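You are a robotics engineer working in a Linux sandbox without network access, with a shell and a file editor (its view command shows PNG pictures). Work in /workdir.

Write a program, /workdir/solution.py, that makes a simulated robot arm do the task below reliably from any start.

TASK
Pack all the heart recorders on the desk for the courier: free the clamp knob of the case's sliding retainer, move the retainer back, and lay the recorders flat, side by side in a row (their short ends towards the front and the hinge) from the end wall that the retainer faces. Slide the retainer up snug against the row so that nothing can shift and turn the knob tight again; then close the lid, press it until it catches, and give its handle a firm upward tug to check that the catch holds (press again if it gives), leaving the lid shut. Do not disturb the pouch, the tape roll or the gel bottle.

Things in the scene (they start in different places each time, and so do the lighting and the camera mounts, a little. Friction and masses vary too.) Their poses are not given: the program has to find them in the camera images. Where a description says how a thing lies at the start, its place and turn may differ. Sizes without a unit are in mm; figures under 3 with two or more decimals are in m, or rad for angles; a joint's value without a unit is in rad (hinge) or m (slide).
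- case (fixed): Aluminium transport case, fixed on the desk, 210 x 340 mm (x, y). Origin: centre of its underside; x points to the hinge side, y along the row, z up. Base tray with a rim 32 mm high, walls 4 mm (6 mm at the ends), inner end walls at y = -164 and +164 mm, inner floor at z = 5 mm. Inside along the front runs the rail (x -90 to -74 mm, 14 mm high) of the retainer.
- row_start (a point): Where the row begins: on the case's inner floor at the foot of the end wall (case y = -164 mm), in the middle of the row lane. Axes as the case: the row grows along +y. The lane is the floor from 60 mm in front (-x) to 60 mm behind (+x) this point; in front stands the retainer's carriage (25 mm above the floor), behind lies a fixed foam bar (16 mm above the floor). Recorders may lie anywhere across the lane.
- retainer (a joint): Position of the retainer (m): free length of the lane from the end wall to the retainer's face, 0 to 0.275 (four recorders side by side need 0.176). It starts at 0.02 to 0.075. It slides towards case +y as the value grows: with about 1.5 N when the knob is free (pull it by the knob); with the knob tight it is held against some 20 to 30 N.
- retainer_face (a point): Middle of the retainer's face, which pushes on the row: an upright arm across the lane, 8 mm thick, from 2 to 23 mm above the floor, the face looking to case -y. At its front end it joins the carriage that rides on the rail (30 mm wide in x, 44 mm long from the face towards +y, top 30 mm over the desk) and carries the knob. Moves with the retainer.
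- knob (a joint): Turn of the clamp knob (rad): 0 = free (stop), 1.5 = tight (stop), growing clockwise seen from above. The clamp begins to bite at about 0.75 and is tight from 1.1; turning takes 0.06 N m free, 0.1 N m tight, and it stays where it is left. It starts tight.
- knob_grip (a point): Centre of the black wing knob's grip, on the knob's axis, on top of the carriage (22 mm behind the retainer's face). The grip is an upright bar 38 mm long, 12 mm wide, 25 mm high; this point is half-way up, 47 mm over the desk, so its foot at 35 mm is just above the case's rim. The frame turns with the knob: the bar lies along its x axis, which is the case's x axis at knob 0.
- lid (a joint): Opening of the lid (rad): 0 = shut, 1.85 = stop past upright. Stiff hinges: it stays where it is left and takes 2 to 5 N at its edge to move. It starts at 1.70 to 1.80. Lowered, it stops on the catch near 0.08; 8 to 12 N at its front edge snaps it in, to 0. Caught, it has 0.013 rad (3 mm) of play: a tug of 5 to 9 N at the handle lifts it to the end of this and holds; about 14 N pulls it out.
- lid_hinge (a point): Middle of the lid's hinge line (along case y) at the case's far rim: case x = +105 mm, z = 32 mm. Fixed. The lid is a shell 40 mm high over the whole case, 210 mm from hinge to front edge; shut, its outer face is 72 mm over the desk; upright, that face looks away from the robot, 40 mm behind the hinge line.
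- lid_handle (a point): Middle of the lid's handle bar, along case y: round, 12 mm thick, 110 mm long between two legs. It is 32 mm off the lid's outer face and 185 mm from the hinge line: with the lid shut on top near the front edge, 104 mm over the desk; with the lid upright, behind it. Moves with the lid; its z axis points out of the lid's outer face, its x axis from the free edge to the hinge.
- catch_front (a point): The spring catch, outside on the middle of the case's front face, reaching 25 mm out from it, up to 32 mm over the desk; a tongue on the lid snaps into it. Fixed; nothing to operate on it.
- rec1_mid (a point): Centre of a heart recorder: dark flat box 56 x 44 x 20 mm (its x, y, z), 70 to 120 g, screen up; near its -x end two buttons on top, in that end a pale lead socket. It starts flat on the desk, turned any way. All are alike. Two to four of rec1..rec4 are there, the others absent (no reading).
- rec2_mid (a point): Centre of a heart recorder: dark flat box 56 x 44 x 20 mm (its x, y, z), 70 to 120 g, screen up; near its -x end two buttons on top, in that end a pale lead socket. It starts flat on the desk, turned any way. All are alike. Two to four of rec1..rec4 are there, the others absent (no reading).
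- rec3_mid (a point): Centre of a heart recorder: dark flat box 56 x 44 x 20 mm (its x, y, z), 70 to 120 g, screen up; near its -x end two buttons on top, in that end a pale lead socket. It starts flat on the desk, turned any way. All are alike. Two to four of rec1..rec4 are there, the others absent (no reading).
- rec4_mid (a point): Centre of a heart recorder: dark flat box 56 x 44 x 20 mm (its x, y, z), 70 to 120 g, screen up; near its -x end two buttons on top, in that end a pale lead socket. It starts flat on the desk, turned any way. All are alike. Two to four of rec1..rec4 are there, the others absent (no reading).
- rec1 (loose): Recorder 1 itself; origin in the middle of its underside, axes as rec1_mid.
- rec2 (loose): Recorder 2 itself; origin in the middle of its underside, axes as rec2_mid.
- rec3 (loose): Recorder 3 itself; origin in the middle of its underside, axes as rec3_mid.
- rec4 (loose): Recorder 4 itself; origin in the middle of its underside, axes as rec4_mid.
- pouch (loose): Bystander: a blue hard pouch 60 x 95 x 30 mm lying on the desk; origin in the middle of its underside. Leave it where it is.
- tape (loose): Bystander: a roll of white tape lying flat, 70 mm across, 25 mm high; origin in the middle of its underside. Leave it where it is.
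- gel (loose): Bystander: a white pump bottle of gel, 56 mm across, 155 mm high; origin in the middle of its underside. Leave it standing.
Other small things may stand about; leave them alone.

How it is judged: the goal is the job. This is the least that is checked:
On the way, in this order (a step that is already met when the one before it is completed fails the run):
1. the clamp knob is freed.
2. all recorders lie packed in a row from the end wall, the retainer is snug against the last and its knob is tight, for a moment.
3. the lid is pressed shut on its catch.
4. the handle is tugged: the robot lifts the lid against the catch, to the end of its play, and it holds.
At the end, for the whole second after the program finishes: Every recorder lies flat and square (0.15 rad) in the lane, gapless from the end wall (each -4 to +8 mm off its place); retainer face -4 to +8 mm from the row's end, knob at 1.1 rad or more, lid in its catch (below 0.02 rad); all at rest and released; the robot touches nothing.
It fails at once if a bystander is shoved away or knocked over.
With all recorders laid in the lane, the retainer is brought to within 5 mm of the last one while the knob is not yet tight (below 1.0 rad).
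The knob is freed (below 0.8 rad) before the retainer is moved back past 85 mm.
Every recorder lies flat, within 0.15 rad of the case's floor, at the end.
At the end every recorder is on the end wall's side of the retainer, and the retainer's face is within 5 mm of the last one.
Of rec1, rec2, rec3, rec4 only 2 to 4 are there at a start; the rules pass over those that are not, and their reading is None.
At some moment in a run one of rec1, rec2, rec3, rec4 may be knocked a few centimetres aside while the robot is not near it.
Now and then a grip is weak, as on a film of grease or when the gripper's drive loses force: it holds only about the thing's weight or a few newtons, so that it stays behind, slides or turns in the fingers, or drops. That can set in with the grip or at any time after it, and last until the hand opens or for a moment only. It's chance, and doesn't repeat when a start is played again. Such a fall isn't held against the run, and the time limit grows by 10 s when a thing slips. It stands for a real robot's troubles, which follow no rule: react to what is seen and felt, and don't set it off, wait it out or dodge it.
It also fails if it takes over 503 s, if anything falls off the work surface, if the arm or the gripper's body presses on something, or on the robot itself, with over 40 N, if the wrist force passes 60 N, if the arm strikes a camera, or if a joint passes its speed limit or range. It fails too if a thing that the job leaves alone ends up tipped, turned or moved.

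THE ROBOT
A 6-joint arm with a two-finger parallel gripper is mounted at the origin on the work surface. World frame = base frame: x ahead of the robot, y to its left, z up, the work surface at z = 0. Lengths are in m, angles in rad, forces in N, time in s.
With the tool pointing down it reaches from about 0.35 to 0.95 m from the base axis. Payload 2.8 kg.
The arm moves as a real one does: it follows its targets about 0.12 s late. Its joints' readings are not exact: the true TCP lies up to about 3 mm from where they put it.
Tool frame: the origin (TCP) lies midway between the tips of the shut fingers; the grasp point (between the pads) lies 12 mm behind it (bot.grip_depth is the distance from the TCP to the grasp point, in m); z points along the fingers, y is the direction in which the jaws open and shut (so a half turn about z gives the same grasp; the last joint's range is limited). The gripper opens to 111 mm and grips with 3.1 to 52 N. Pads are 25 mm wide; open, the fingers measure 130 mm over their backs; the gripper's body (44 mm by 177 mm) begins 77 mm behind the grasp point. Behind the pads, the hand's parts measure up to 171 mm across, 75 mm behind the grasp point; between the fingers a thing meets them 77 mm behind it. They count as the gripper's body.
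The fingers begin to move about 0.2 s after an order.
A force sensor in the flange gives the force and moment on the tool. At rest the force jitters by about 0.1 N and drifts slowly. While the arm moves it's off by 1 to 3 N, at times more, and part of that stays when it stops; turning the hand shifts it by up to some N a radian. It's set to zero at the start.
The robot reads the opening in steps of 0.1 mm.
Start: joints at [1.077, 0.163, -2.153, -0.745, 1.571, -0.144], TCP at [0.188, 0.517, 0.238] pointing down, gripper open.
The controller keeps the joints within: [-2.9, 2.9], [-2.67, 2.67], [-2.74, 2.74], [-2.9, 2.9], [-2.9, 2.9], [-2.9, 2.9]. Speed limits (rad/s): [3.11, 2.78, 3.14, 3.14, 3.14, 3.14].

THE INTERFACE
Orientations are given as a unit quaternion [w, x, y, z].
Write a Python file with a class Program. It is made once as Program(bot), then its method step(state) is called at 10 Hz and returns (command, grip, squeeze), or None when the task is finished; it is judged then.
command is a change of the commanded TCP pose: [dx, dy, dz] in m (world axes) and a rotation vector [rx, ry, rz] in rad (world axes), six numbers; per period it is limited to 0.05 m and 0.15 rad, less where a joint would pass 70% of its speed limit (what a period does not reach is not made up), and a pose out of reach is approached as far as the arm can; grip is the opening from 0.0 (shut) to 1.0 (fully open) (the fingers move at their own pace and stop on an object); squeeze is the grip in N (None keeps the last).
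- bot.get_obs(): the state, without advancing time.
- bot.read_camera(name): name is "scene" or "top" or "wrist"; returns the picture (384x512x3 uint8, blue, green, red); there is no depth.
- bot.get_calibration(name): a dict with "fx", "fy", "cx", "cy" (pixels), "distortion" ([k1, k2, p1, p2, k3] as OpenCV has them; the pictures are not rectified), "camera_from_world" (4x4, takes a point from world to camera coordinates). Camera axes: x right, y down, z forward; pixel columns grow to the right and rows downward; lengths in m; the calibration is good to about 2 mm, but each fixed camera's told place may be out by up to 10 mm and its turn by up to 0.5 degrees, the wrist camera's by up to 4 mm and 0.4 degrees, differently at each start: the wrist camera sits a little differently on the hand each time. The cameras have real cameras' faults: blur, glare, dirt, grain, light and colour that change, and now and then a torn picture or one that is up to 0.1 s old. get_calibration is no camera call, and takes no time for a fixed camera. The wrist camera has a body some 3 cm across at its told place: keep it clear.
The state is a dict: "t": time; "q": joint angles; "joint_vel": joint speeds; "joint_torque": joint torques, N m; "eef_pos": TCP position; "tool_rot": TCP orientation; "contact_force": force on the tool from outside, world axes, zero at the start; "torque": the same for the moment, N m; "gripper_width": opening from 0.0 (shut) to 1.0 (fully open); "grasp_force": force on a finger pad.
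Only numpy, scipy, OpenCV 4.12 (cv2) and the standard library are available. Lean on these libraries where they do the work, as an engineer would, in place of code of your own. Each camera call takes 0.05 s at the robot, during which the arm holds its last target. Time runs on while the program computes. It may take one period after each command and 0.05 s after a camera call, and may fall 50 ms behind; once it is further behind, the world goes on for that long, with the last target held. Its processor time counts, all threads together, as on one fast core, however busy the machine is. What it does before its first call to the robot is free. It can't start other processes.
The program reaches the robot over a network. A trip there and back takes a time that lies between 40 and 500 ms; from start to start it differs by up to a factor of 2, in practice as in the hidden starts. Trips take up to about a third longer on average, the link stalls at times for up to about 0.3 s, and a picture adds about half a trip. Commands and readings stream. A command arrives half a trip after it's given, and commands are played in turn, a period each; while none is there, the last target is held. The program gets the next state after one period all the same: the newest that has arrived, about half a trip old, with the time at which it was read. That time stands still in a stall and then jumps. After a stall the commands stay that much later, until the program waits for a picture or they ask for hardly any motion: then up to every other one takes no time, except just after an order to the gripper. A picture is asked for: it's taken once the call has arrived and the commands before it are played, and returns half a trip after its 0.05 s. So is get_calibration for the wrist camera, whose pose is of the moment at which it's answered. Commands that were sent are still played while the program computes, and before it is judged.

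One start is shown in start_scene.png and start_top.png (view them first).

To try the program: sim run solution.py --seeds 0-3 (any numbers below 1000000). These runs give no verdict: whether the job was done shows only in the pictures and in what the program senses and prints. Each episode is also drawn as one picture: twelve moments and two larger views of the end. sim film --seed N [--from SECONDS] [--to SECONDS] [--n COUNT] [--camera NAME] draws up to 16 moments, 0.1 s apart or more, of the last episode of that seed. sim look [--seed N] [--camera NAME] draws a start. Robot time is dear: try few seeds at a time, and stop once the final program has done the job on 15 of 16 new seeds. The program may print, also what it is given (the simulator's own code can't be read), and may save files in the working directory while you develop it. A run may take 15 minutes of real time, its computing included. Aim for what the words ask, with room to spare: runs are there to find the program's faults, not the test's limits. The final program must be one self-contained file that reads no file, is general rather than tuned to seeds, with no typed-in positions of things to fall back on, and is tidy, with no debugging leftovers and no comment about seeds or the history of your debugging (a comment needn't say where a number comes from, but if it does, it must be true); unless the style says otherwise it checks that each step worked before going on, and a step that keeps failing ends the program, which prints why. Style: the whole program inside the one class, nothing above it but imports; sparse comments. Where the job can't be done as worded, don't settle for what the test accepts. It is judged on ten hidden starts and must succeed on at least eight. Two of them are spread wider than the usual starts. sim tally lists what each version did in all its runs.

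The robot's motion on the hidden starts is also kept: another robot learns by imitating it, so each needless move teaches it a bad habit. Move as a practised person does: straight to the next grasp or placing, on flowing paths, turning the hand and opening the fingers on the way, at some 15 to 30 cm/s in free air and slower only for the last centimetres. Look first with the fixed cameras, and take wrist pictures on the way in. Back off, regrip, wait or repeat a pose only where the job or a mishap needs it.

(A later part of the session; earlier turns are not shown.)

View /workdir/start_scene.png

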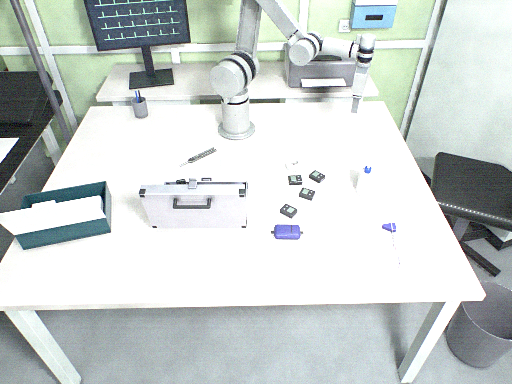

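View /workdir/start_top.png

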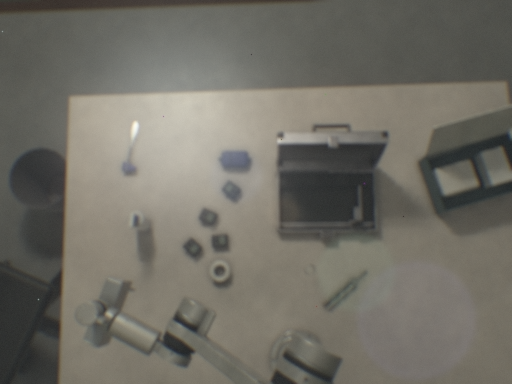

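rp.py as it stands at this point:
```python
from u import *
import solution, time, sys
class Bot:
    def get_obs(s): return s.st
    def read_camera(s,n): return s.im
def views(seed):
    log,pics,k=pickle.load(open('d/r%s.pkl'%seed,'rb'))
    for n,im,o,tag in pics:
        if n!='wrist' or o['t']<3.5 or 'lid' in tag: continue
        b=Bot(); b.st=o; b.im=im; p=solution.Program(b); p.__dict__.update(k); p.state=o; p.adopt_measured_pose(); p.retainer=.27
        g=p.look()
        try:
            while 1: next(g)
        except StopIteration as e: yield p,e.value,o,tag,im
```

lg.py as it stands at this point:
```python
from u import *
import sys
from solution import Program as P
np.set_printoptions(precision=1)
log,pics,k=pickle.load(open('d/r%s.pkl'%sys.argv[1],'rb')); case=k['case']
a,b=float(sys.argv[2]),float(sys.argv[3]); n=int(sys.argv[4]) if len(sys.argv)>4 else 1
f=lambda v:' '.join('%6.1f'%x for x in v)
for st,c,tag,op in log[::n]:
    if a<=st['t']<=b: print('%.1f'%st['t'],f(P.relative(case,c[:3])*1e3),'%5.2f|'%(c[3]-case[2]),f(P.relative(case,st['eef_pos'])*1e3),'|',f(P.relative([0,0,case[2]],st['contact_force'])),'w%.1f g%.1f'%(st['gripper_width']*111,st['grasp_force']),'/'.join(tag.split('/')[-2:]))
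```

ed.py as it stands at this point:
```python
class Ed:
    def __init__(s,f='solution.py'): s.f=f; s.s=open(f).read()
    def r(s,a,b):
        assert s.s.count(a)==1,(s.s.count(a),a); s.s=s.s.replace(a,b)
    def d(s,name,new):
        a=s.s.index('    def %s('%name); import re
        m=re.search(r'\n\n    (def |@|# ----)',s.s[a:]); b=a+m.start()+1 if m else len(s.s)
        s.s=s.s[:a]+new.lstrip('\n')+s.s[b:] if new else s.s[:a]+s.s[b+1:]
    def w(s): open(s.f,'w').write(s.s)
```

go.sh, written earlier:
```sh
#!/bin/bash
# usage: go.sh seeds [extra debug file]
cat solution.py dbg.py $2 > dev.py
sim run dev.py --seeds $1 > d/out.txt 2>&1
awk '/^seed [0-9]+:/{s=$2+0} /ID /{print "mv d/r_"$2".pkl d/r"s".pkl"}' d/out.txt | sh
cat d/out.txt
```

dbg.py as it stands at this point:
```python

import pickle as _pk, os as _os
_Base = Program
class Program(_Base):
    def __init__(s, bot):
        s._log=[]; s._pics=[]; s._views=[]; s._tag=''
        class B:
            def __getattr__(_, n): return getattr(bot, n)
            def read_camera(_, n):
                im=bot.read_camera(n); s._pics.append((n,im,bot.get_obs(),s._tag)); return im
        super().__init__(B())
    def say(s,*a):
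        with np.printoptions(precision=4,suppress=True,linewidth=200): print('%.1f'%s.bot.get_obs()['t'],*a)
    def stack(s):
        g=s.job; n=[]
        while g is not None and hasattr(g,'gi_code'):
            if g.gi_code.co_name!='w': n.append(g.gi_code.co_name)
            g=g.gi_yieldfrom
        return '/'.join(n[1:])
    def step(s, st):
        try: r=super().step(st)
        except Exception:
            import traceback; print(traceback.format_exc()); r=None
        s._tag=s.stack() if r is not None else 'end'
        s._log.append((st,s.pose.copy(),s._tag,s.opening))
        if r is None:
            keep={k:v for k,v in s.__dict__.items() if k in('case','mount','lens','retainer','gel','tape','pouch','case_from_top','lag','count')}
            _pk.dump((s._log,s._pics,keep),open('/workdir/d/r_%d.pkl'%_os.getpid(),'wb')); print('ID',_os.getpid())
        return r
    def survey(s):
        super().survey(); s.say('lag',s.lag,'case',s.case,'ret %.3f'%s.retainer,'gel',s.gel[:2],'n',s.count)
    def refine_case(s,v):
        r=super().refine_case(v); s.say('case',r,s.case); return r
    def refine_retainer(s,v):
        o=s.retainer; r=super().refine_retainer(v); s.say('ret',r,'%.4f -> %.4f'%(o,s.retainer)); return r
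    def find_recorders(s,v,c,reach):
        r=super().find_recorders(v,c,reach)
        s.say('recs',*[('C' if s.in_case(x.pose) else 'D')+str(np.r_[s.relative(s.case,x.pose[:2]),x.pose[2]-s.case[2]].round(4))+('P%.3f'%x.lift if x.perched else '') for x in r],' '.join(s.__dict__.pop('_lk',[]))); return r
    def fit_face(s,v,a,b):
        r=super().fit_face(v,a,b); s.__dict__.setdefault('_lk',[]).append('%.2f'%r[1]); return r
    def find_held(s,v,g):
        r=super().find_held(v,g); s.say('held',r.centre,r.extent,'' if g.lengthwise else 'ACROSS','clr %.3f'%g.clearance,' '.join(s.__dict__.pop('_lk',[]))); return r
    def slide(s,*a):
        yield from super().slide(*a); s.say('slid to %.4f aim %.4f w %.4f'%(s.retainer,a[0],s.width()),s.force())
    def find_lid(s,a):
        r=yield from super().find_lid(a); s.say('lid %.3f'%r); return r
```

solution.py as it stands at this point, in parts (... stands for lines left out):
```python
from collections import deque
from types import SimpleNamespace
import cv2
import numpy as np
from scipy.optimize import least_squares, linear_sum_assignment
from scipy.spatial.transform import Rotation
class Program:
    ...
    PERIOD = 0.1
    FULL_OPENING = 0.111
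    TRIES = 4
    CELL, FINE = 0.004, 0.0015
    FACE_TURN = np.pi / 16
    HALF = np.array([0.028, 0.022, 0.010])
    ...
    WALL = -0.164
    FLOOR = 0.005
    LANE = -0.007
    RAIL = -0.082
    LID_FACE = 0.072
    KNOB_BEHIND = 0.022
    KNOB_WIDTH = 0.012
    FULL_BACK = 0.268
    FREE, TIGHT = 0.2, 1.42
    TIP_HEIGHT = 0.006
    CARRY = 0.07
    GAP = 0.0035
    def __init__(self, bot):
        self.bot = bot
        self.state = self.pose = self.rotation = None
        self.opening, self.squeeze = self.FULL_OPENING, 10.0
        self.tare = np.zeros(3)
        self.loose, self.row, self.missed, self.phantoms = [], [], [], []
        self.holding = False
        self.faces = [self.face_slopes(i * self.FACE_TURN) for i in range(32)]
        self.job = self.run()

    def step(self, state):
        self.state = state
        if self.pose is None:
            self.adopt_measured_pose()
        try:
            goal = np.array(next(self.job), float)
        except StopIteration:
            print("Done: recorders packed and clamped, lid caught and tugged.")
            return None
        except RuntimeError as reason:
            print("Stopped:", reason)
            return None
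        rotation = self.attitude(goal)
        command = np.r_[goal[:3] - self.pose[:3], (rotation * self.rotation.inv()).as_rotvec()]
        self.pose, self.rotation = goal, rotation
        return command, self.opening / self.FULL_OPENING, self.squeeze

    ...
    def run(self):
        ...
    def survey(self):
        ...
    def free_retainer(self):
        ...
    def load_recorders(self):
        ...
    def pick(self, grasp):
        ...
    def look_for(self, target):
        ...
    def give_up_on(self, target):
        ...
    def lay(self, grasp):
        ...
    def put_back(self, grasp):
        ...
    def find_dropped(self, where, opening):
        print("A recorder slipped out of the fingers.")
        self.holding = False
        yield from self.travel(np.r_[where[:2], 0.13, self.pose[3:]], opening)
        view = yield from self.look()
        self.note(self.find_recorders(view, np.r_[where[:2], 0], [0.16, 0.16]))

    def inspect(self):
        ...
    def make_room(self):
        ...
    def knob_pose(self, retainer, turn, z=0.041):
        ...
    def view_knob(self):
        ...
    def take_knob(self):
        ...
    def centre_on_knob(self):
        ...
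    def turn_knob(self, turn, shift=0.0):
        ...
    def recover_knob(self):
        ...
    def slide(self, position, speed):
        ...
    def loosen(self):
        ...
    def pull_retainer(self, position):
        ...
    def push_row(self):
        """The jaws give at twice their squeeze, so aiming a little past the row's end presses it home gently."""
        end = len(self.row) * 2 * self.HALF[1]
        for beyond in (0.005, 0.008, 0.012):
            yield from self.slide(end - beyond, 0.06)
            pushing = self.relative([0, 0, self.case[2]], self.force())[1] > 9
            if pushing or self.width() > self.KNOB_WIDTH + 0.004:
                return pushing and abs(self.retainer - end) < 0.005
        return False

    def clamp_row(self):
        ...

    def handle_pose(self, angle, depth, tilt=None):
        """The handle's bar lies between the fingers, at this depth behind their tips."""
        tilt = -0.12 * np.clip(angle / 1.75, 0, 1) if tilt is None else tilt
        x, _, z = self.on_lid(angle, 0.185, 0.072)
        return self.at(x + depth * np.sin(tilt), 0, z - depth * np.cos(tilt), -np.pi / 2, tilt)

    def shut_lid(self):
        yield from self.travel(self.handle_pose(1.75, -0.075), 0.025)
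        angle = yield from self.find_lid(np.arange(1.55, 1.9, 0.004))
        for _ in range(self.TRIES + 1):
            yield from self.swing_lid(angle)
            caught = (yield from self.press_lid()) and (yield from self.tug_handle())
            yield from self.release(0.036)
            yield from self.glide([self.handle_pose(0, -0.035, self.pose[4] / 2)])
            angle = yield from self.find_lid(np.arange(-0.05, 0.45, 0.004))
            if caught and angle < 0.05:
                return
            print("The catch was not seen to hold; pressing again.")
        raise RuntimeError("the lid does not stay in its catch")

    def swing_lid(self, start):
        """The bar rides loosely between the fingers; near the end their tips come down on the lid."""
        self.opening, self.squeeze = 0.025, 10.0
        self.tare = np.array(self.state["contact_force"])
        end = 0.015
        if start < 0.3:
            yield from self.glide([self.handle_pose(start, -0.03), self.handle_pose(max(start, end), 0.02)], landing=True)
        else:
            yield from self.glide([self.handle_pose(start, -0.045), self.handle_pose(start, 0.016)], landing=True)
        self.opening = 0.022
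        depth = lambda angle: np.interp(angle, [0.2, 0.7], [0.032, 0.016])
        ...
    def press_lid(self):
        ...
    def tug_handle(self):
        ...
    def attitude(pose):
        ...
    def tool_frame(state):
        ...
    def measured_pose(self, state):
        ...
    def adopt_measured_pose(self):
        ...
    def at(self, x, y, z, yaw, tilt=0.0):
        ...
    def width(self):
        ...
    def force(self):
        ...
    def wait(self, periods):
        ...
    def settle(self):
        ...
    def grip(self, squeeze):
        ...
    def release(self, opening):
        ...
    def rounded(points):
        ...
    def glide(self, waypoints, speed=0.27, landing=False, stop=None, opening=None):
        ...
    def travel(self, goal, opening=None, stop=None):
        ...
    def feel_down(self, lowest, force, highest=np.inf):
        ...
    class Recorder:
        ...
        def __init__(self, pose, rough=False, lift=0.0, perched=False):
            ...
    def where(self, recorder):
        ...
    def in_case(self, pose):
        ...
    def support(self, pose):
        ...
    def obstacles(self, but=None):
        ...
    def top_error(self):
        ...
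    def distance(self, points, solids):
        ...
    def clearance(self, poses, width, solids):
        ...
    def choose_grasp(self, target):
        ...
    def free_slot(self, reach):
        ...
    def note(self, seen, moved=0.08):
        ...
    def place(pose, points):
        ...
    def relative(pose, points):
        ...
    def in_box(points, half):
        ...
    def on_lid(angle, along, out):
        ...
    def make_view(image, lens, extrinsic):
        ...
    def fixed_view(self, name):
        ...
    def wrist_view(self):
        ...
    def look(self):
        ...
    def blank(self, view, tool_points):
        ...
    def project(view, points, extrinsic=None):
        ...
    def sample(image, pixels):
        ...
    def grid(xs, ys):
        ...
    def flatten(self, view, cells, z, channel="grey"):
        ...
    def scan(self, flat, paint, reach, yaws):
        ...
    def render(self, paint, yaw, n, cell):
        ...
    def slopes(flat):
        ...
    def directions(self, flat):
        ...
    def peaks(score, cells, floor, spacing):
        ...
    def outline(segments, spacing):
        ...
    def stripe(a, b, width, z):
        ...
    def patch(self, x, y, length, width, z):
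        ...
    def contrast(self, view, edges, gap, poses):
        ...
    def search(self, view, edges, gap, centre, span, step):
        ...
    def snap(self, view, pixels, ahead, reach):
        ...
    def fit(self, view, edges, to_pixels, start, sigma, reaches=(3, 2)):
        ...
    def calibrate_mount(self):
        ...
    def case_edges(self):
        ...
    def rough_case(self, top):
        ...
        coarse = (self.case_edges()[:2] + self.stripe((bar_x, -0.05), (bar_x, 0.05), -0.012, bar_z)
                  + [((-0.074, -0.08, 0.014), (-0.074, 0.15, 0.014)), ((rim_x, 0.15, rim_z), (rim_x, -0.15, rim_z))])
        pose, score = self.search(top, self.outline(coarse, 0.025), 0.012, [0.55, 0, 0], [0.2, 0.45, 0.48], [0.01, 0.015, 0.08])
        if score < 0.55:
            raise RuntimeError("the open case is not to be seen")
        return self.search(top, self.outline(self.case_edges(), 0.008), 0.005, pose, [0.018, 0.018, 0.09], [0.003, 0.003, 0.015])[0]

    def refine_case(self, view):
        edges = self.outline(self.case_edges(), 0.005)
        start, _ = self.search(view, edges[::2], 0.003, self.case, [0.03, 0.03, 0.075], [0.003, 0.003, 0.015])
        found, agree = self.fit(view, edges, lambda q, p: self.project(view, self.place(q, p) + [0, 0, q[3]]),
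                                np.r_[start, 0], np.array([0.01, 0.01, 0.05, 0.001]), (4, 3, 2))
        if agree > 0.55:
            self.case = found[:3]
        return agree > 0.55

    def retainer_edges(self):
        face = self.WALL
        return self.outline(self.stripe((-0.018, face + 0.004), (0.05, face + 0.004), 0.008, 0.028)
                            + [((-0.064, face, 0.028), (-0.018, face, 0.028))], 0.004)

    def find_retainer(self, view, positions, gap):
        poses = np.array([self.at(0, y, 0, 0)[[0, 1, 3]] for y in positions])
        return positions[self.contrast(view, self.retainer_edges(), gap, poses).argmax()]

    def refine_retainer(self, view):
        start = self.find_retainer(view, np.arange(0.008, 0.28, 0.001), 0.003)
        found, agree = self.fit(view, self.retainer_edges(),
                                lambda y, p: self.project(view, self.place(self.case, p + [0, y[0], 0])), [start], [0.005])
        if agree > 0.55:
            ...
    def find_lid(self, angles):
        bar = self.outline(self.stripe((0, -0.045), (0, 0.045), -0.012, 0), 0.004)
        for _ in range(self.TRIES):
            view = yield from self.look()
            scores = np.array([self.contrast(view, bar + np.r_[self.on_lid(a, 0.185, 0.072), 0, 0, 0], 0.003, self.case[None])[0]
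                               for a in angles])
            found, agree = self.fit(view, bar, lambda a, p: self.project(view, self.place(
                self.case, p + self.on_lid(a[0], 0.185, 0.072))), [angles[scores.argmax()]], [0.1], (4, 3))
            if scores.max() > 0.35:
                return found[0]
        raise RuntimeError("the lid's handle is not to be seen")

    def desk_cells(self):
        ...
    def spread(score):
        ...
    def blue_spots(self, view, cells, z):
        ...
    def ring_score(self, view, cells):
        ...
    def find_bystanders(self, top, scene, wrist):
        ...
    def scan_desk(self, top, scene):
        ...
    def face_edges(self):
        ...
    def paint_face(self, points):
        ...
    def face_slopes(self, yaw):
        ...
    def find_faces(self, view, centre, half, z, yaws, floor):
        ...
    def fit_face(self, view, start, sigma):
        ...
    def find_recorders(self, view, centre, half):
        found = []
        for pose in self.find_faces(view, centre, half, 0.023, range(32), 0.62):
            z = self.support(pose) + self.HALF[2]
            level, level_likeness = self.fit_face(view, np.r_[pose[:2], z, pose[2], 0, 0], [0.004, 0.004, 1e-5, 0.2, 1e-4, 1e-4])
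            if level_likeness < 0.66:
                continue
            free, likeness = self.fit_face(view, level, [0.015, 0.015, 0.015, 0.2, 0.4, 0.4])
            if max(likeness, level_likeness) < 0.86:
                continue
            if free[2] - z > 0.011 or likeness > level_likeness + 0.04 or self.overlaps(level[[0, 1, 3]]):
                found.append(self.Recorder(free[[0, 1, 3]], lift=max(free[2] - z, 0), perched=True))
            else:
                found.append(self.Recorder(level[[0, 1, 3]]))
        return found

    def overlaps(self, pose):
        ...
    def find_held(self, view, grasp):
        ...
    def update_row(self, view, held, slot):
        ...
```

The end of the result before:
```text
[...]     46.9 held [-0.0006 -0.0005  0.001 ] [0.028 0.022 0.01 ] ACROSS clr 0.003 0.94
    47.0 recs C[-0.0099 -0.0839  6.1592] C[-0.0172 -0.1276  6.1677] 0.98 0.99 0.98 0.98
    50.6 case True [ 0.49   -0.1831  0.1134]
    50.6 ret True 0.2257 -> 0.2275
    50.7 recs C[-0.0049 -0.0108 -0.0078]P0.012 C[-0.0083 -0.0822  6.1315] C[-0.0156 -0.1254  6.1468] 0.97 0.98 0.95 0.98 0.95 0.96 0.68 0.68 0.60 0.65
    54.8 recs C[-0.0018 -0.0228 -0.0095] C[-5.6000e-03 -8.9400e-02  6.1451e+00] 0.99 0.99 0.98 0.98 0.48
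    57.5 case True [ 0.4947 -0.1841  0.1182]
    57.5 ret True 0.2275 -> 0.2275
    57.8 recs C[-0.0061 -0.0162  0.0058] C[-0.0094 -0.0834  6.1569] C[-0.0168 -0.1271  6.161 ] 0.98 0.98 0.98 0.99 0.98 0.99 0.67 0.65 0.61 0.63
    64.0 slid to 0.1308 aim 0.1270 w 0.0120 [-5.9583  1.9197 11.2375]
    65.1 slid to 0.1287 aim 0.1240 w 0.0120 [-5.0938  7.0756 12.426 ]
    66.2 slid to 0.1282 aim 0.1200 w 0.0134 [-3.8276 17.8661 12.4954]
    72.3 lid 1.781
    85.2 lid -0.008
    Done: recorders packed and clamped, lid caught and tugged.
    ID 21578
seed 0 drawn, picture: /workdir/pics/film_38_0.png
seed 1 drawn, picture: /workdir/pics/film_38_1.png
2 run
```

```bash
cd /workdir; cat > t13.py <<'E'
from rp import *
from types import SimpleNamespace as NS
from scipy.optimize import least_squares
seeds=sys.argv[1:]; obs=[]; C=[]
for i,s in enumerate(seeds):
  n=0
  for p,v,o,tag,im in views(s):
    if ('look_for' in tag and not p.in_case(o['eef_pos'])) or 'inspect/look' in tag or n>7: continue
    ce=p.outline(p.case_edges(),.005); f=lambda q,pts:p.project(v,p.place(q,pts)+[0,0,q[3]])
    q,ag=p.fit(v,ce,f,np.r_[p.case,0],np.array([.01,.01,.05,.002]),(6,4,2))
    if ag<.6: continue
    a,nn,w,_=p.snap(v,f(q,ce[:,:3]),f(q,ce[:,:3]+.001*ce[:,3:]),2); w=w*(abs(((f(q,ce[:,:3])-a)*nn).sum(1))<1)
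    obs.append((i,p.mount,v.tool,a,nn,w)); n+=1; print(s,'%.1f'%o['t'],tag.split('/')[-3],q,'%.2f'%ag)
  C.append(np.r_[p.case,0])
LENS=p.lens; N=len(seeds)
def lens(l): return NS(lens=dict(fx=LENS['fx']*(1+l[0]),fy=LENS['fy']*(1+l[1]),cx=LENS['cx'],cy=LENS['cy'],distortion=[l[2]]))
def rot(r): D=np.eye(4); D[:3,:3]=Rot.from_rotvec(r).as_matrix(); return D
for name,use,per in [('none',[],0),('tool',[0,1,2],0),('shift',[8,9],0),('world',[2,3,4],0),('tool+world',[0,1,2,3,4],0),('tool+shift',[0,1,2,8,9],0),('tool+lens',[0,1,2,5,6,7],0),('all',range(10),0),('per',[0,1,2],1),('perall',[0,1,2,3,4,8,9],1)]:
    sg=np.full(10,1e-7); sg[list(use)]=.02
    def res(x):
        c=x[10*N:].reshape(N,4); out=[]
        for i,M,Tt,a,n,w in obs:
            s=x[:10*N].reshape(N,10)[i*per]*sg
            T2=Tt@rot(s[:3]); T2[:3,:3]=rot([s[3],s[4],0])[:3,:3]@T2[:3,:3]; T2[:3,3]+=T2[:3,:3]@[s[8],s[9],0]
            out.append(((p.project(lens(s[5:8]),p.place(c[i],ce[:,:3])+[0,0,c[i][3]],M@np.linalg.inv(T2))-a)*n).sum(1)*w)
        return np.r_[np.concatenate(out),x[:10*N],c[:,3]/.002]
    r=least_squares(res,np.r_[np.zeros(10*N),np.ravel(C)],x_scale='jac',max_nfev=12)
    print(name,round(r.cost,1),r.x[:10+10*(N-1)*per].reshape(-1,10)*sg,r.x[10*N+3::4])
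E
python3 t13.py 0 1 4 5; python3 lg.py 0 70 78
```

```text
0 7.5 view_knob [ 0.5032 -0.1903 -0.1139 -0.0019] 0.78
0 22.5 lay [ 0.5038 -0.1908 -0.1177 -0.0013] 0.76
0 35.5 lay [ 0.5049 -0.1919 -0.1206 -0.0018] 0.93
0 48.1 lay [ 0.5038 -0.1919 -0.1172 -0.0021] 0.95
0 52.3 view_knob [ 0.5012 -0.1891 -0.1087 -0.0019] 0.91
1 7.6 view_knob [ 0.4941 -0.186   0.1129 -0.0005] 0.86
1 22.4 lay [ 0.4951 -0.1866  0.1102  0.0001] 0.79
1 34.2 lay [ 0.4952 -0.1864  0.1105 -0.0002] 1.00
1 46.9 lay [ 0.4933 -0.1871  0.1124 -0.0004] 0.77
1 50.5 view_knob [ 0.49   -0.1831  0.1132 -0.0019] 0.82
1 54.7 look_for [ 0.4954 -0.1897  0.1024 -0.0015] 1.00
1 57.5 view_knob [ 0.4947 -0.1841  0.1181  0.0003] 0.93
4 7.1 view_knob [ 0.5393 -0.0518 -0.0964 -0.0012] 0.86
4 12.4 recover_knob [ 0.5396 -0.0522 -0.0932  0.0015] 0.84
4 27.1 lay [ 0.5396 -0.0523 -0.0928  0.0001] 0.79
4 38.8 lay [ 0.5396 -0.0525 -0.0949 -0.0014] 1.00
4 50.4 lay [ 0.538  -0.0513 -0.0914 -0.0014] 0.90
4 54.7 view_knob [ 0.5365 -0.0507 -0.0869 -0.0008] 0.94
4 62.9 view_knob [ 0.5391 -0.0502 -0.0896  0.0004] 0.93
4 68.0 view_knob [ 0.5372 -0.0514 -0.0917 -0.0007] 0.94
5 7.2 view_knob [ 0.5304 -0.0809 -0.0555 -0.0025] 0.85
5 23.0 lay [ 0.5313 -0.0809 -0.0548 -0.0034] 0.75
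5 34.6 lay [ 0.5309 -0.0804 -0.0536 -0.0049] 1.00
5 38.0 look_for [ 0.5324 -0.0817 -0.0541 -0.0022] 0.70
5 39.0 look_for [ 0.5319 -0.0806 -0.0529 -0.0026] 0.69
5 48.5 lay [ 0.5289 -0.0837 -0.0563 -0.007 ] 0.98
5 52.9 view_knob [ 0.5281 -0.0838 -0.0477 -0.003 ] 0.93
none 2863.9 [[-0.  0. -0. -0. -0. -0.  0. -0.  0.  0.]] [-0.0019 -0.0005 -0.0004 -0.0037]
tool 2117.3 [[-0.0082  0.008  -0.0064  0.     -0.     -0.      0.      0.      0.      0.    ]] [-0.0004  0.0007  0.0005 -0.0022]
shift 2075.7 [[-0.     -0.     -0.      0.      0.     -0.      0.     -0.      0.0008  0.0016]] [-0.0016 -0.0004 -0.0001 -0.0031]
world 2515.2 [[-0.      0.     -0.0107 -0.0078 -0.0016 -0.      0.     -0.      0.      0.    ]] [-0.0009  0.0003  0.0001 -0.003 ]
tool+world 1888.1 [[-0.0206  0.0093  0.0014  0.0214 -0.0041 -0.      0.      0.      0.     -0.    ]] [-0.0017  0.0001  0.0003 -0.0024]
tool+shift 1953.1 [[-0.011  -0.004  -0.0011 -0.     -0.     -0.      0.     -0.      0.0018  0.0003]] [-0.0013  0.0001 -0.0002 -0.0026]
tool+lens 1961.0 [[-0.0076  0.0041 -0.0032  0.     -0.     -0.0199 -0.0117  0.0042  0.      0.    ]] [0.0022 0.0037 0.0039 0.0007]
all 1845.9 [[-0.019   0.0012  0.0015  0.0135 -0.0087 -0.0002  0.0041  0.0032  0.0012 -0.0001]] [-0.0021 -0.0002 -0.0001 -0.0028]
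per 1448.6 [[-0.0137  0.0174 -0.0023  0.     -0.     -0.      0.      0.      0.      0.    ]
 [-0.0132  0.0082  0.001   0.     -0.     -0.      0.      0.      0.      0.    ]
 [-0.0096  0.0034 -0.0117 -0.      0.      0.     -0.      0.     -0.      0.    ]
 [ 0.0111  0.0111 -0.0128  0.      0.      0.     -0.      0.      0.      0.    ]] [ 0.0009  0.001   0.0001 -0.004 ]
perall 971.0 [[-0.0128 -0.0071  0.0067 -0.0062 -0.0029 -0.      0.     -0.      0.0032  0.0007]
 [-0.0295 -0.0022  0.0159  0.0263 -0.0099  0.     -0.     -0.      0.0019  0.0007]
 [ 0.0033  0.0032 -0.0143 -0.0096  0.0047  0.     -0.      0.     -0.0004  0.0011]
 [ 0.0075 -0.0021 -0.0024  0.0012  0.0095  0.     -0.      0.      0.0026  0.0001]] [-0.0006 -0.0002 -0.     -0.0048]
70.1  -78.9   -0.0   72.9 -1.57|  -79.2    0.6   73.8 |    0.7  -16.2   -0.4 w22.0 g0.0 press_lid/feel_down
70.1  -78.9   -0.0   72.5 -1.57|  -79.2    0.6   73.7 |    0.8  -16.2   -0.3 w22.0 g0.0 press_lid/feel_down
70.2  -78.9   -0.0   72.2 -1.57|  -79.2    0.6   73.7 |    0.9  -16.1   -0.2 w22.0 g0.0 press_lid/feel_down
70.3  -78.9   -0.0   72.0 -1.57|  -79.1    0.6   73.8 |    0.5  -16.5   -0.4 w22.0 g0.0 press_lid/feel_down
70.4  -78.9   -0.0   71.9 -1.57|  -79.1    0.6   73.8 |    0.6  -16.6   -0.1 w22.0 g0.0 press_lid/feel_down
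70.5  -78.9   -0.0   71.9 -1.57|  -79.1    0.6   73.8 |    0.4  -16.4    0.0 w22.0 g0.0 press_lid/feel_down
70.7  -78.9   -0.0   71.8 -1.57|  -79.0    0.5   73.6 |    0.5  -16.6    0.3 w22.0 g0.0 press_lid/feel_down
70.7  -78.9   -0.0   71.6 -1.57|  -79.0    0.5   73.2 |    0.5  -16.6    0.5 w22.0 g0.0 press_lid/feel_down
70.9  -78.9   -0.0   71.4 -1.57|  -79.1    0.6   72.5 |   -1.7  -16.3    3.7 w22.0 g1.7 press_lid/feel_down
70.9  -78.9   -0.0   71.2 -1.57|  -79.1    0.5   72.5 |   -2.3  -16.2    4.0 w22.0 g1.9 press_lid/feel_down
71.0  -78.9   -0.0   71.1 -1.57|  -79.0    0.5   72.5 |   -2.5  -16.1    4.4 w22.0 g2.1 press_lid/feel_down
71.2  -79.2   -0.0   73.7 -1.57|  -79.0    0.5   72.5 |   -4.2  -14.7    6.5 w21.9 g3.2 tug_handle/glide
71.3  -79.7   -0.0   79.2 -1.57|  -78.9    0.5   72.5 |   -3.9  -15.4    6.4 w21.9 g3.1 tug_handle/glide
71.3  -80.8   -0.0   82.3 -1.57|  -78.9    0.5   72.4 |   -7.4  -13.7   11.3 w21.9 g5.4 tug_handle/glide
71.5  -82.4   -0.0   83.5 -1.57|  -78.8    0.4   72.4 |   -9.9  -12.2   15.4 w21.9 g7.5 tug_handle/glide
71.6  -84.2   -0.0   83.7 -1.57|  -78.7    0.4   72.3 |  -13.9  -10.5   21.7 w21.9 g10.7 tug_handle/glide
71.6  -85.9    0.0   83.6 -1.57|  -78.7    0.3   72.3 |  -11.8  -11.4   19.3 w21.9 g9.5 tug_handle/glide
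71.7  -87.0    0.0   83.6 -1.57|  -78.6    0.3   72.4 |   -9.1  -12.3   13.3 w21.9 g6.9 tug_handle/glide
71.8  -87.7    0.0   83.5 -1.57|  -83.2    2.2   73.2 |    0.4  -16.4   -1.1 w22.0 g0.0 tug_handle/glide
71.9  -88.0    0.0   83.5 -1.57|  -85.2   -0.4   76.1 |    0.3  -17.0   -0.1 w22.0 g0.0 tug_handle/glide
72.1  -88.0    0.0   83.5 -1.57|  -85.9   -2.2   79.2 |    0.5  -16.4   -0.3 w22.0 g0.0 tug_handle/wait
72.1  -88.0    0.0   83.5 -1.57|  -86.2   -2.5   80.6 |    0.2  -16.3   -1.0 w22.0 g0.0 tug_handle/wait
72.2  -88.0    0.0   83.5 -1.57|  -86.7   -2.6   81.8 |    0.1  -16.0   -0.5 w22.0 g0.0 tug_handle/grip
72.4  -88.0    0.0   83.5 -1.57|  -88.2   -2.3   81.4 |    0.8  -17.7   -1.7 w22.0 g0.0 tug_handle/grip
72.4  -88.0    0.0   83.5 -1.57|  -88.9   -2.2   81.4 |    0.8  -16.0   -1.0 w22.0 g0.0 tug_handle/grip
72.6  -88.0    0.0   83.5 -1.57|  -89.5   -2.1   81.6 |    0.8  -16.4   -0.5 w22.0 g0.0 tug_handle/grip
72.7  -88.0    0.0   83.5 -1.57|  -89.7   -1.2   81.5 |   -0.3  -16.7   -0.6 w22.0 g0.0 tug_handle/grip
72.8  -88.0    0.0   83.5 -1.57|  -89.5   -0.3   81.6 |   -0.1  -17.0   -0.8 w22.0 g0.0 tug_handle/grip
72.8  -88.0    0.0   83.5 -1.57|  -88.8    0.1   82.5 |   -0.3  -16.4   -0.3 w21.6 g0.0 tug_handle/grip
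72.9  -88.0    0.0   83.5 -1.57|  -88.4    0.2   83.1 |   -0.9  -16.2   -0.9 w17.0 g0.0 tug_handle/grip
73.0  -88.0    0.0   83.5 -1.57|  -87.3    0.3   84.1 |    6.6  -17.5   -7.4 w12.0 g4.1 tug_handle/grip
73.1  -87.8   -0.0   84.0 -1.57|  -87.2    0.3   84.1 |    6.4  -18.1   -7.2 w11.8 g4.1 shut_lid/tug_handle
73.2  -87.6   -0.0   84.4 -1.57|  -87.2    0.3   84.1 |    6.5  -18.0   -7.2 w11.8 g4.1 shut_lid/tug_handle
73.3  -87.4   -0.0   84.9 -1.57|  -87.2    0.3   84.1 |    6.4  -17.9   -7.2 w11.8 g4.1 shut_lid/tug_handle
73.5  -87.3   -0.0   85.4 -1.57|  -87.2    0.3   84.1 |    6.5  -18.1   -6.9 w11.8 g4.1 shut_lid/tug_handle
73.6  -87.1   -0.0   85.8 -1.57|  -87.2    0.3   84.1 |    6.4  -18.0   -7.2 w11.8 g4.1 shut_lid/tug_handle
73.7  -86.9   -0.0   86.3 -1.57|  -87.2    0.3   84.1 |    6.6  -18.0   -7.3 w11.8 g4.1 shut_lid/tug_handle
73.7  -86.7   -0.0   86.8 -1.57|  -87.2    0.3   84.1 |    6.4  -18.0   -7.2 w11.8 g4.1 shut_lid/tug_handle
73.8  -86.5   -0.0   87.2 -1.57|  -87.0    0.3   84.7 |    5.9  -15.6   -7.2 w11.8 g4.1 shut_lid/tug_handle
74.0  -86.3   -0.0   87.7 -1.57|  -86.9    0.2   85.3 |    5.9  -14.8   -7.3 w12.1 g4.1 shut_lid/tug_handle
74.0  -86.2   -0.0   88.2 -1.57|  -86.9    0.2   85.7 |    5.9  -14.8   -7.9 w12.2 g4.1 shut_lid/tug_handle
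74.2  -86.0   -0.0   88.6 -1.57|  -87.1    0.3   86.0 |    4.9  -16.7   -9.9 w13.0 g4.3 shut_lid/tug_handle
74.3  -85.8   -0.0   89.1 -1.57|  -87.3    0.3   86.2 |    4.4  -17.9  -11.3 w13.3 g4.5 shut_lid/tug_handle
74.3  -86.3   -0.0   87.8 -1.57|  -87.2    0.4   86.5 |    4.1  -18.4  -11.6 w13.5 g4.7 tug_handle/glide
74.4  -87.5   -0.0   84.8 -1.57|  -87.0    0.5   86.8 |    3.8  -18.8  -12.1 w13.4 g4.8 tug_handle/glide
74.6  -88.0    0.0   83.5 -1.57|  -86.1    0.7   88.2 |    4.7  -16.0   -9.0 w13.4 g4.1 tug_handle/glide
74.7  -88.2    0.0   82.8 -1.57|  -85.6    0.6   88.9 |    5.4  -16.1   -9.1 w13.1 g4.1 tug_handle/glide
74.7  -88.7    0.0   81.6 -1.57|  -85.6    0.6   89.0 |    5.3  -16.5   -9.2 w13.1 g4.1 tug_handle/glide
74.8  -89.2   -0.0   80.4 -1.57|  -85.4    0.6   89.5 |    5.0  -16.2   -9.4 w13.0 g4.1 tug_handle/glide
75.0  -89.4    0.0   79.8 -1.57|  -85.3    0.6   89.7 |    5.1  -16.0   -9.7 w13.0 g4.1 tug_handle/glide
75.1  -89.4    0.0   79.8 -1.57|  -85.3    0.6   89.7 |    4.6  -15.9   -9.7 w13.0 g4.1 release/wait
75.2  -89.4    0.0   79.8 -1.57|  -84.3    0.1   90.0 |   -6.5  -11.0    2.0 w11.8 g7.0 release/wait
75.3  -89.4    0.0   79.8 -1.57|  -84.8    0.1   88.6 |   -6.5  -12.9    2.2 w11.8 g7.0 release/wait
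75.3  -89.4    0.0   79.8 -1.57|  -85.2    0.1   87.7 |   -7.1  -13.6    2.6 w11.8 g7.0 release/wait
75.4  -88.8   -0.0   82.0 -1.57|  -85.2    0.0   87.2 |   -9.6  -11.6   13.8 w12.0 g7.0 shut_lid/glide
75.5  -87.4   -0.0   87.1 -1.57|  -85.1   -0.3   86.6 |   -9.5  -13.4   14.2 w12.5 g7.0 shut_lid/glide
75.7  -85.0    0.0   96.3 -1.57|  -85.2   -0.5   85.8 |   -8.9  -15.0   15.8 w13.0 g7.0 shut_lid/glide
75.8  -81.5    0.0  109.1 -1.57|  -85.0   -0.5   85.9 |    0.3  -16.6    0.3 w15.7 g0.0 shut_lid/glide
75.8  -78.0   -0.0  121.9 -1.57|  -85.0   -0.5   85.9 |   -0.1  -16.7    0.1 w16.4 g0.0 shut_lid/glide
75.9  -75.5    0.0  131.0 -1.57|  -85.2   -0.4   85.2 |    0.2  -16.2    0.3 w27.4 g0.0 shut_lid/glide
76.0  -74.1   -0.0  136.2 -1.57|  -87.6    0.6   82.5 |   -0.4  -16.3   -0.5 w35.4 g0.0 shut_lid/glide
76.1  -73.5   -0.0  138.4 -1.57|  -88.2    1.6   81.8 |   -0.1  -16.6    0.1 w35.9 g0.0 shut_lid/glide
76.2  -73.5   -0.0  138.4 -1.57|  -88.0    2.8   85.9 |   -0.1  -15.6   -2.2 w36.0 g0.0 look/wait
76.3  -73.5   -0.0  138.4 -1.57|  -84.7    2.0   97.3 |    0.4  -15.6   -1.3 w36.0 g0.0 look/wait
76.4  -73.5   -0.0  138.4 -1.57|  -80.7    1.1  110.9 |   -0.1  -14.8   -0.8 w36.0 g0.0 end
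```

```bash
cd /workdir; python3 - <<'E'
from ed import Ed
e=Ed()
e.d('refine_case','''
    def refine_case(self, view):
        """The first close view fixes the case's pose; later ones are aligned to it."""
        edges = self.outline(self.case_edges(), 0.005)
        span = [0.006, 0.006, 0.015] if self.case_fixed else [0.033, 0.033, 0.075]
        start, _ = self.search(view, edges[::2], 0.003, self.case, span, [0.003, 0.003, 0.015])
        found, agree = self.fit(view, edges, lambda q, p: self.project(view, self.place(q, p) + [0, 0, q[3]]),
                                np.r_[start, 0], np.array([0.01, 0.01, 0.05, 0.001]), (4, 3, 2))
        if agree < 0.55:
            return False
        if not self.case_fixed:
            self.case, self.case_fixed = found[:3], True
        correction = np.eye(4)
        correction[:3, :3] = Rotation.from_euler("Z", found[2] - self.case[2]).as_matrix()
        correction[:3, 3] = found[[0, 1, 3]] - correction[:3, :2] @ self.case[:2]
        view.extrinsic = view.extrinsic @ correction
        return True
''')
e.r("self.holding = False\n        self.faces","self.holding = self.case_fixed = False\n        self.faces")
e.r("free[2] - z > 0.011","free[2] - z > 0.014")
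e.r("(0.005, 0.008, 0.012)","(0.008, 0.012, 0.016)")
e.r("abs(self.retainer - end) < 0.005","-0.008 < self.retainer - end < 0.004")
e.d('shut_lid','''
    def shut_lid(self):
        angle = None
        for _ in range(self.TRIES + 1):
            if angle is None:
                yield from self.travel(self.handle_pose(1.75, -0.075), 0.025)
                angle = yield from self.find_lid(np.arange(1.45, 1.9, 0.004))
            if angle is None:
                break
            yield from self.swing_lid(angle)
            caught = (yield from self.press_lid()) and (yield from self.tug_handle())
            yield from self.release(0.036)
            yield from self.glide([self.handle_pose(0, -0.035, self.pose[4] / 2)])
            if caught:
                yield from self.wait(2)
                return
            print("The catch was not felt to hold; pressing again.")
            angle = yield from self.find_lid(np.arange(-0.05, 0.2, 0.004))
        raise RuntimeError("the lid cannot be brought to hold in its catch")
''')
e.r('''        raise RuntimeError("the lid's handle is not to be seen")''','''        return None''')
e.r('''            found, agree = self.fit(view, bar, lambda a, p: self.project(view, self.place(
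                self.case, p + self.on_lid(a[0], 0.185, 0.072))), [angles[scores.argmax()]], [0.1], (4, 3))
            if scores.max() > 0.35:
                return found[0]''','''            if scores.max() > 0.35:
                to_pixels = lambda a, p: self.project(view, self.place(self.case, p + self.on_lid(a[0], 0.185, 0.072)))
                return self.fit(view, bar, to_pixels, [angles[scores.argmax()]], [0.1], (4, 3))[0][0]''')
e.w()
d=Ed('dbg.py'); d.r("'lid %.3f'%r","'lid',r"); d.w()
E
cat > vf.py <<'E'
from rp import *
# independent look at the packed row (picture from above the handle) and summary of forces
I=[]
for s in sys.argv[1:]:
    log,pics,k=pickle.load(open('d/r%s.pkl'%s,'rb'))
    c=[x for x in pics if 'find_lid' in x[3]]
    if not c: print(s,'no lid picture'); continue
    n,im,o,tag=c[0]; b=Bot(); b.st=o; b.im=im; p=solution.Program(b); p.__dict__.update(k); p.state=o; p.adopt_measured_pose(); v=p.wrist_view()
    ce=p.outline([((.0,-.164,.032),(-.09,-.164,.032))]+p.case_edges()[2:],.005)
    st,_=p.search(v,ce,.003,p.case,[.012,.012,.03],[.002,.002,.01]); q,ag=p.fit(v,ce,lambda q,x:p.project(v,p.place(q,x)),st,np.array([.01,.01,.05])); p.case=q
    p.refine_retainer(v)
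    g=p.place(q,p.grid(np.arange(.04,-.115,-.0005),np.arange(.09,-.175,-.0005)))+[0,0,.04]
    a=cv2.remap(im,p.project(v,g).astype('f4'),None,cv2.INTER_CUBIC); a=(255*np.clip(a/np.percentile(a,97),0,1)**.6).astype('u1'); cv2.putText(a,s,(5,20),0,.7,(0,255,255),2); I.append(a)
    tug=[l for l in log if 'tug_handle' in l[2] or ('release' in l[2] and 'shut_lid' in l[2])]
    up=p.place([0,0,q[2]],[.072,0,.185])/.185; gi=[i for i,l in enumerate(tug) if 'grip' in l[2]]; f0=tug[gi[-1]-3][0]['contact_force'] if gi else 0
    F=[-(l[0]['contact_force']-f0)@up for l in tug[gi[-1]:]] if gi else [0]
    print(s,'n',k['count'],'gap seen %.1f mm'%((p.retainer-k['count']*.044)*1e3),'tug peak %.1f N, >6N for %.1f s, reseat %.1f'%(max(F),sum(np.array(F)>6)*.1,min(F)))
while len(I)%4: I.append(I[0]*0)
cv2.imwrite('d/a.png',np.vstack([np.hstack(I[i:i+4]) for i in range(0,len(I),4)]))
E
./go.sh 7-10 | grep -v -e ' recs' -e ' held' -e ' case T'; python3 vf.py 0 1 7 8 9 10
```

View /workdir/d/a.png

```text
seed 7: ran (86.82 s, 1.57 s of it while the program computed)
  peaks (forces smoothed over 0.04 s; joint_speed as a share of its limit): {'wrist_N': 30.52, 'joint_speed': 0.52}
  printed:
    2.4 lag 7 case [ 0.506 -0.174 -0.05 ] ret 0.036 gel [0.464 0.552] n 4
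    7.8 ret True 0.0360 -> 0.0363
    14.2 slid to 0.2408 aim 0.2400 w 0.0120 [ 1.4233 -1.7085 -0.9258]
    62.9 ret True 0.2408 -> 0.2417
    67.6 slid to 0.1766 aim 0.1680 w 0.0143 [-1.5507 19.0618 14.1127]
    73.3 lid 1.6997782078026884
    Done: recorders packed and clamped, lid caught and tugged.
    ID 24283
seed 8: ran (77.8 s, 1.57 s of it while the program computed)
  peaks (forces smoothed over 0.04 s; joint_speed as a share of its limit): {'wrist_N': 31.03, 'joint_speed': 0.5}
  printed:
    2.5 lag 7 case [ 0.507 -0.162  0.06 ] ret 0.070 gel [0.488 0.528] n 3
    7.6 ret True 0.0700 -> 0.0676
    13.3 slid to 0.1924 aim 0.1925 w 0.0120 [-16.6493  -4.6975   7.1429]
    52.4 ret True 0.1924 -> 0.1945
    58.0 slid to 0.1301 aim 0.1240 w 0.0120 [-1.533  15.9084 12.4106]
    63.9 lid 1.741466247254946
    Done: recorders packed and clamped, lid caught and tugged.
    ID 24288
seed 9: ran (74.28 s, 1.32 s of it while the program computed)
  peaks (forces smoothed over 0.04 s; joint_speed as a share of its limit): {'wrist_N': 41.79, 'joint_speed': 0.49}
  printed:
    2.4 lag 6 case [ 0.52  -0.144  0.05 ] ret 0.056 gel [0.38 0.58] n 3
    7.6 ret True 0.0560 -> 0.0591
    13.3 slid to 0.1918 aim 0.1925 w 0.0120 [-4.6263 -4.4114  7.7393]
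    48.7 ret True 0.1918 -> 0.1942
    54.2 slid to 0.1303 aim 0.1240 w 0.0120 [-2.7711 18.9119 14.8631]
    60.2 lid 1.7904960899991504
    Done: recorders packed and clamped, lid caught and tugged.
    ID 24287
seed 10: ran (86.86 s, 1.38 s of it while the program computed)
  peaks (forces smoothed over 0.04 s; joint_speed as a share of its limit): {'wrist_N': 35.01, 'joint_speed': 0.48}
  printed:
    3.5 lag 9 case [ 0.474 -0.237 -0.095] ret 0.050 gel [0.392 0.572] n 3
    9.1 ret True 0.0500 -> 0.0481
    15.9 slid to 0.1916 aim 0.1925 w 0.0120 [-9.736   0.2787 -7.4476]
    58.5 ret True 0.1916 -> 0.1913
    64.9 slid to 0.1307 aim 0.1240 w 0.0140 [ 1.1246 18.9142 13.0396]
    71.4 lid 1.7728565120307958
    Done: recorders packed and clamped, lid caught and tugged.
    ID 24290
seed 7 drawn, picture: /workdir/pics/film_42_7.png
seed 8 drawn, picture: /workdir/pics/film_42_8.png
seed 9 drawn, picture: /workdir/pics/film_42_9.png
seed 10 drawn, picture: /workdir/pics/film_42_10.png
4 run
0 n 3 gap seen -2.1 mm tug peak 9.8 N, >6N for 1.0 s, reseat -0.7
1 n 3 gap seen -0.9 mm tug peak 7.9 N, >6N for 0.5 s, reseat -3.5
7 n 4 gap seen 2.8 mm tug peak 11.2 N, >6N for 0.9 s, reseat -0.8
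8 n 3 gap seen -0.7 mm tug peak 8.6 N, >6N for 1.0 s, reseat -2.8
9 n 3 gap seen -0.3 mm tug peak 9.8 N, >6N for 1.0 s, reseat -3.0
10 n 3 gap seen -1.2 mm tug peak 8.0 N, >6N for 1.3 s, reseat -3.0
```

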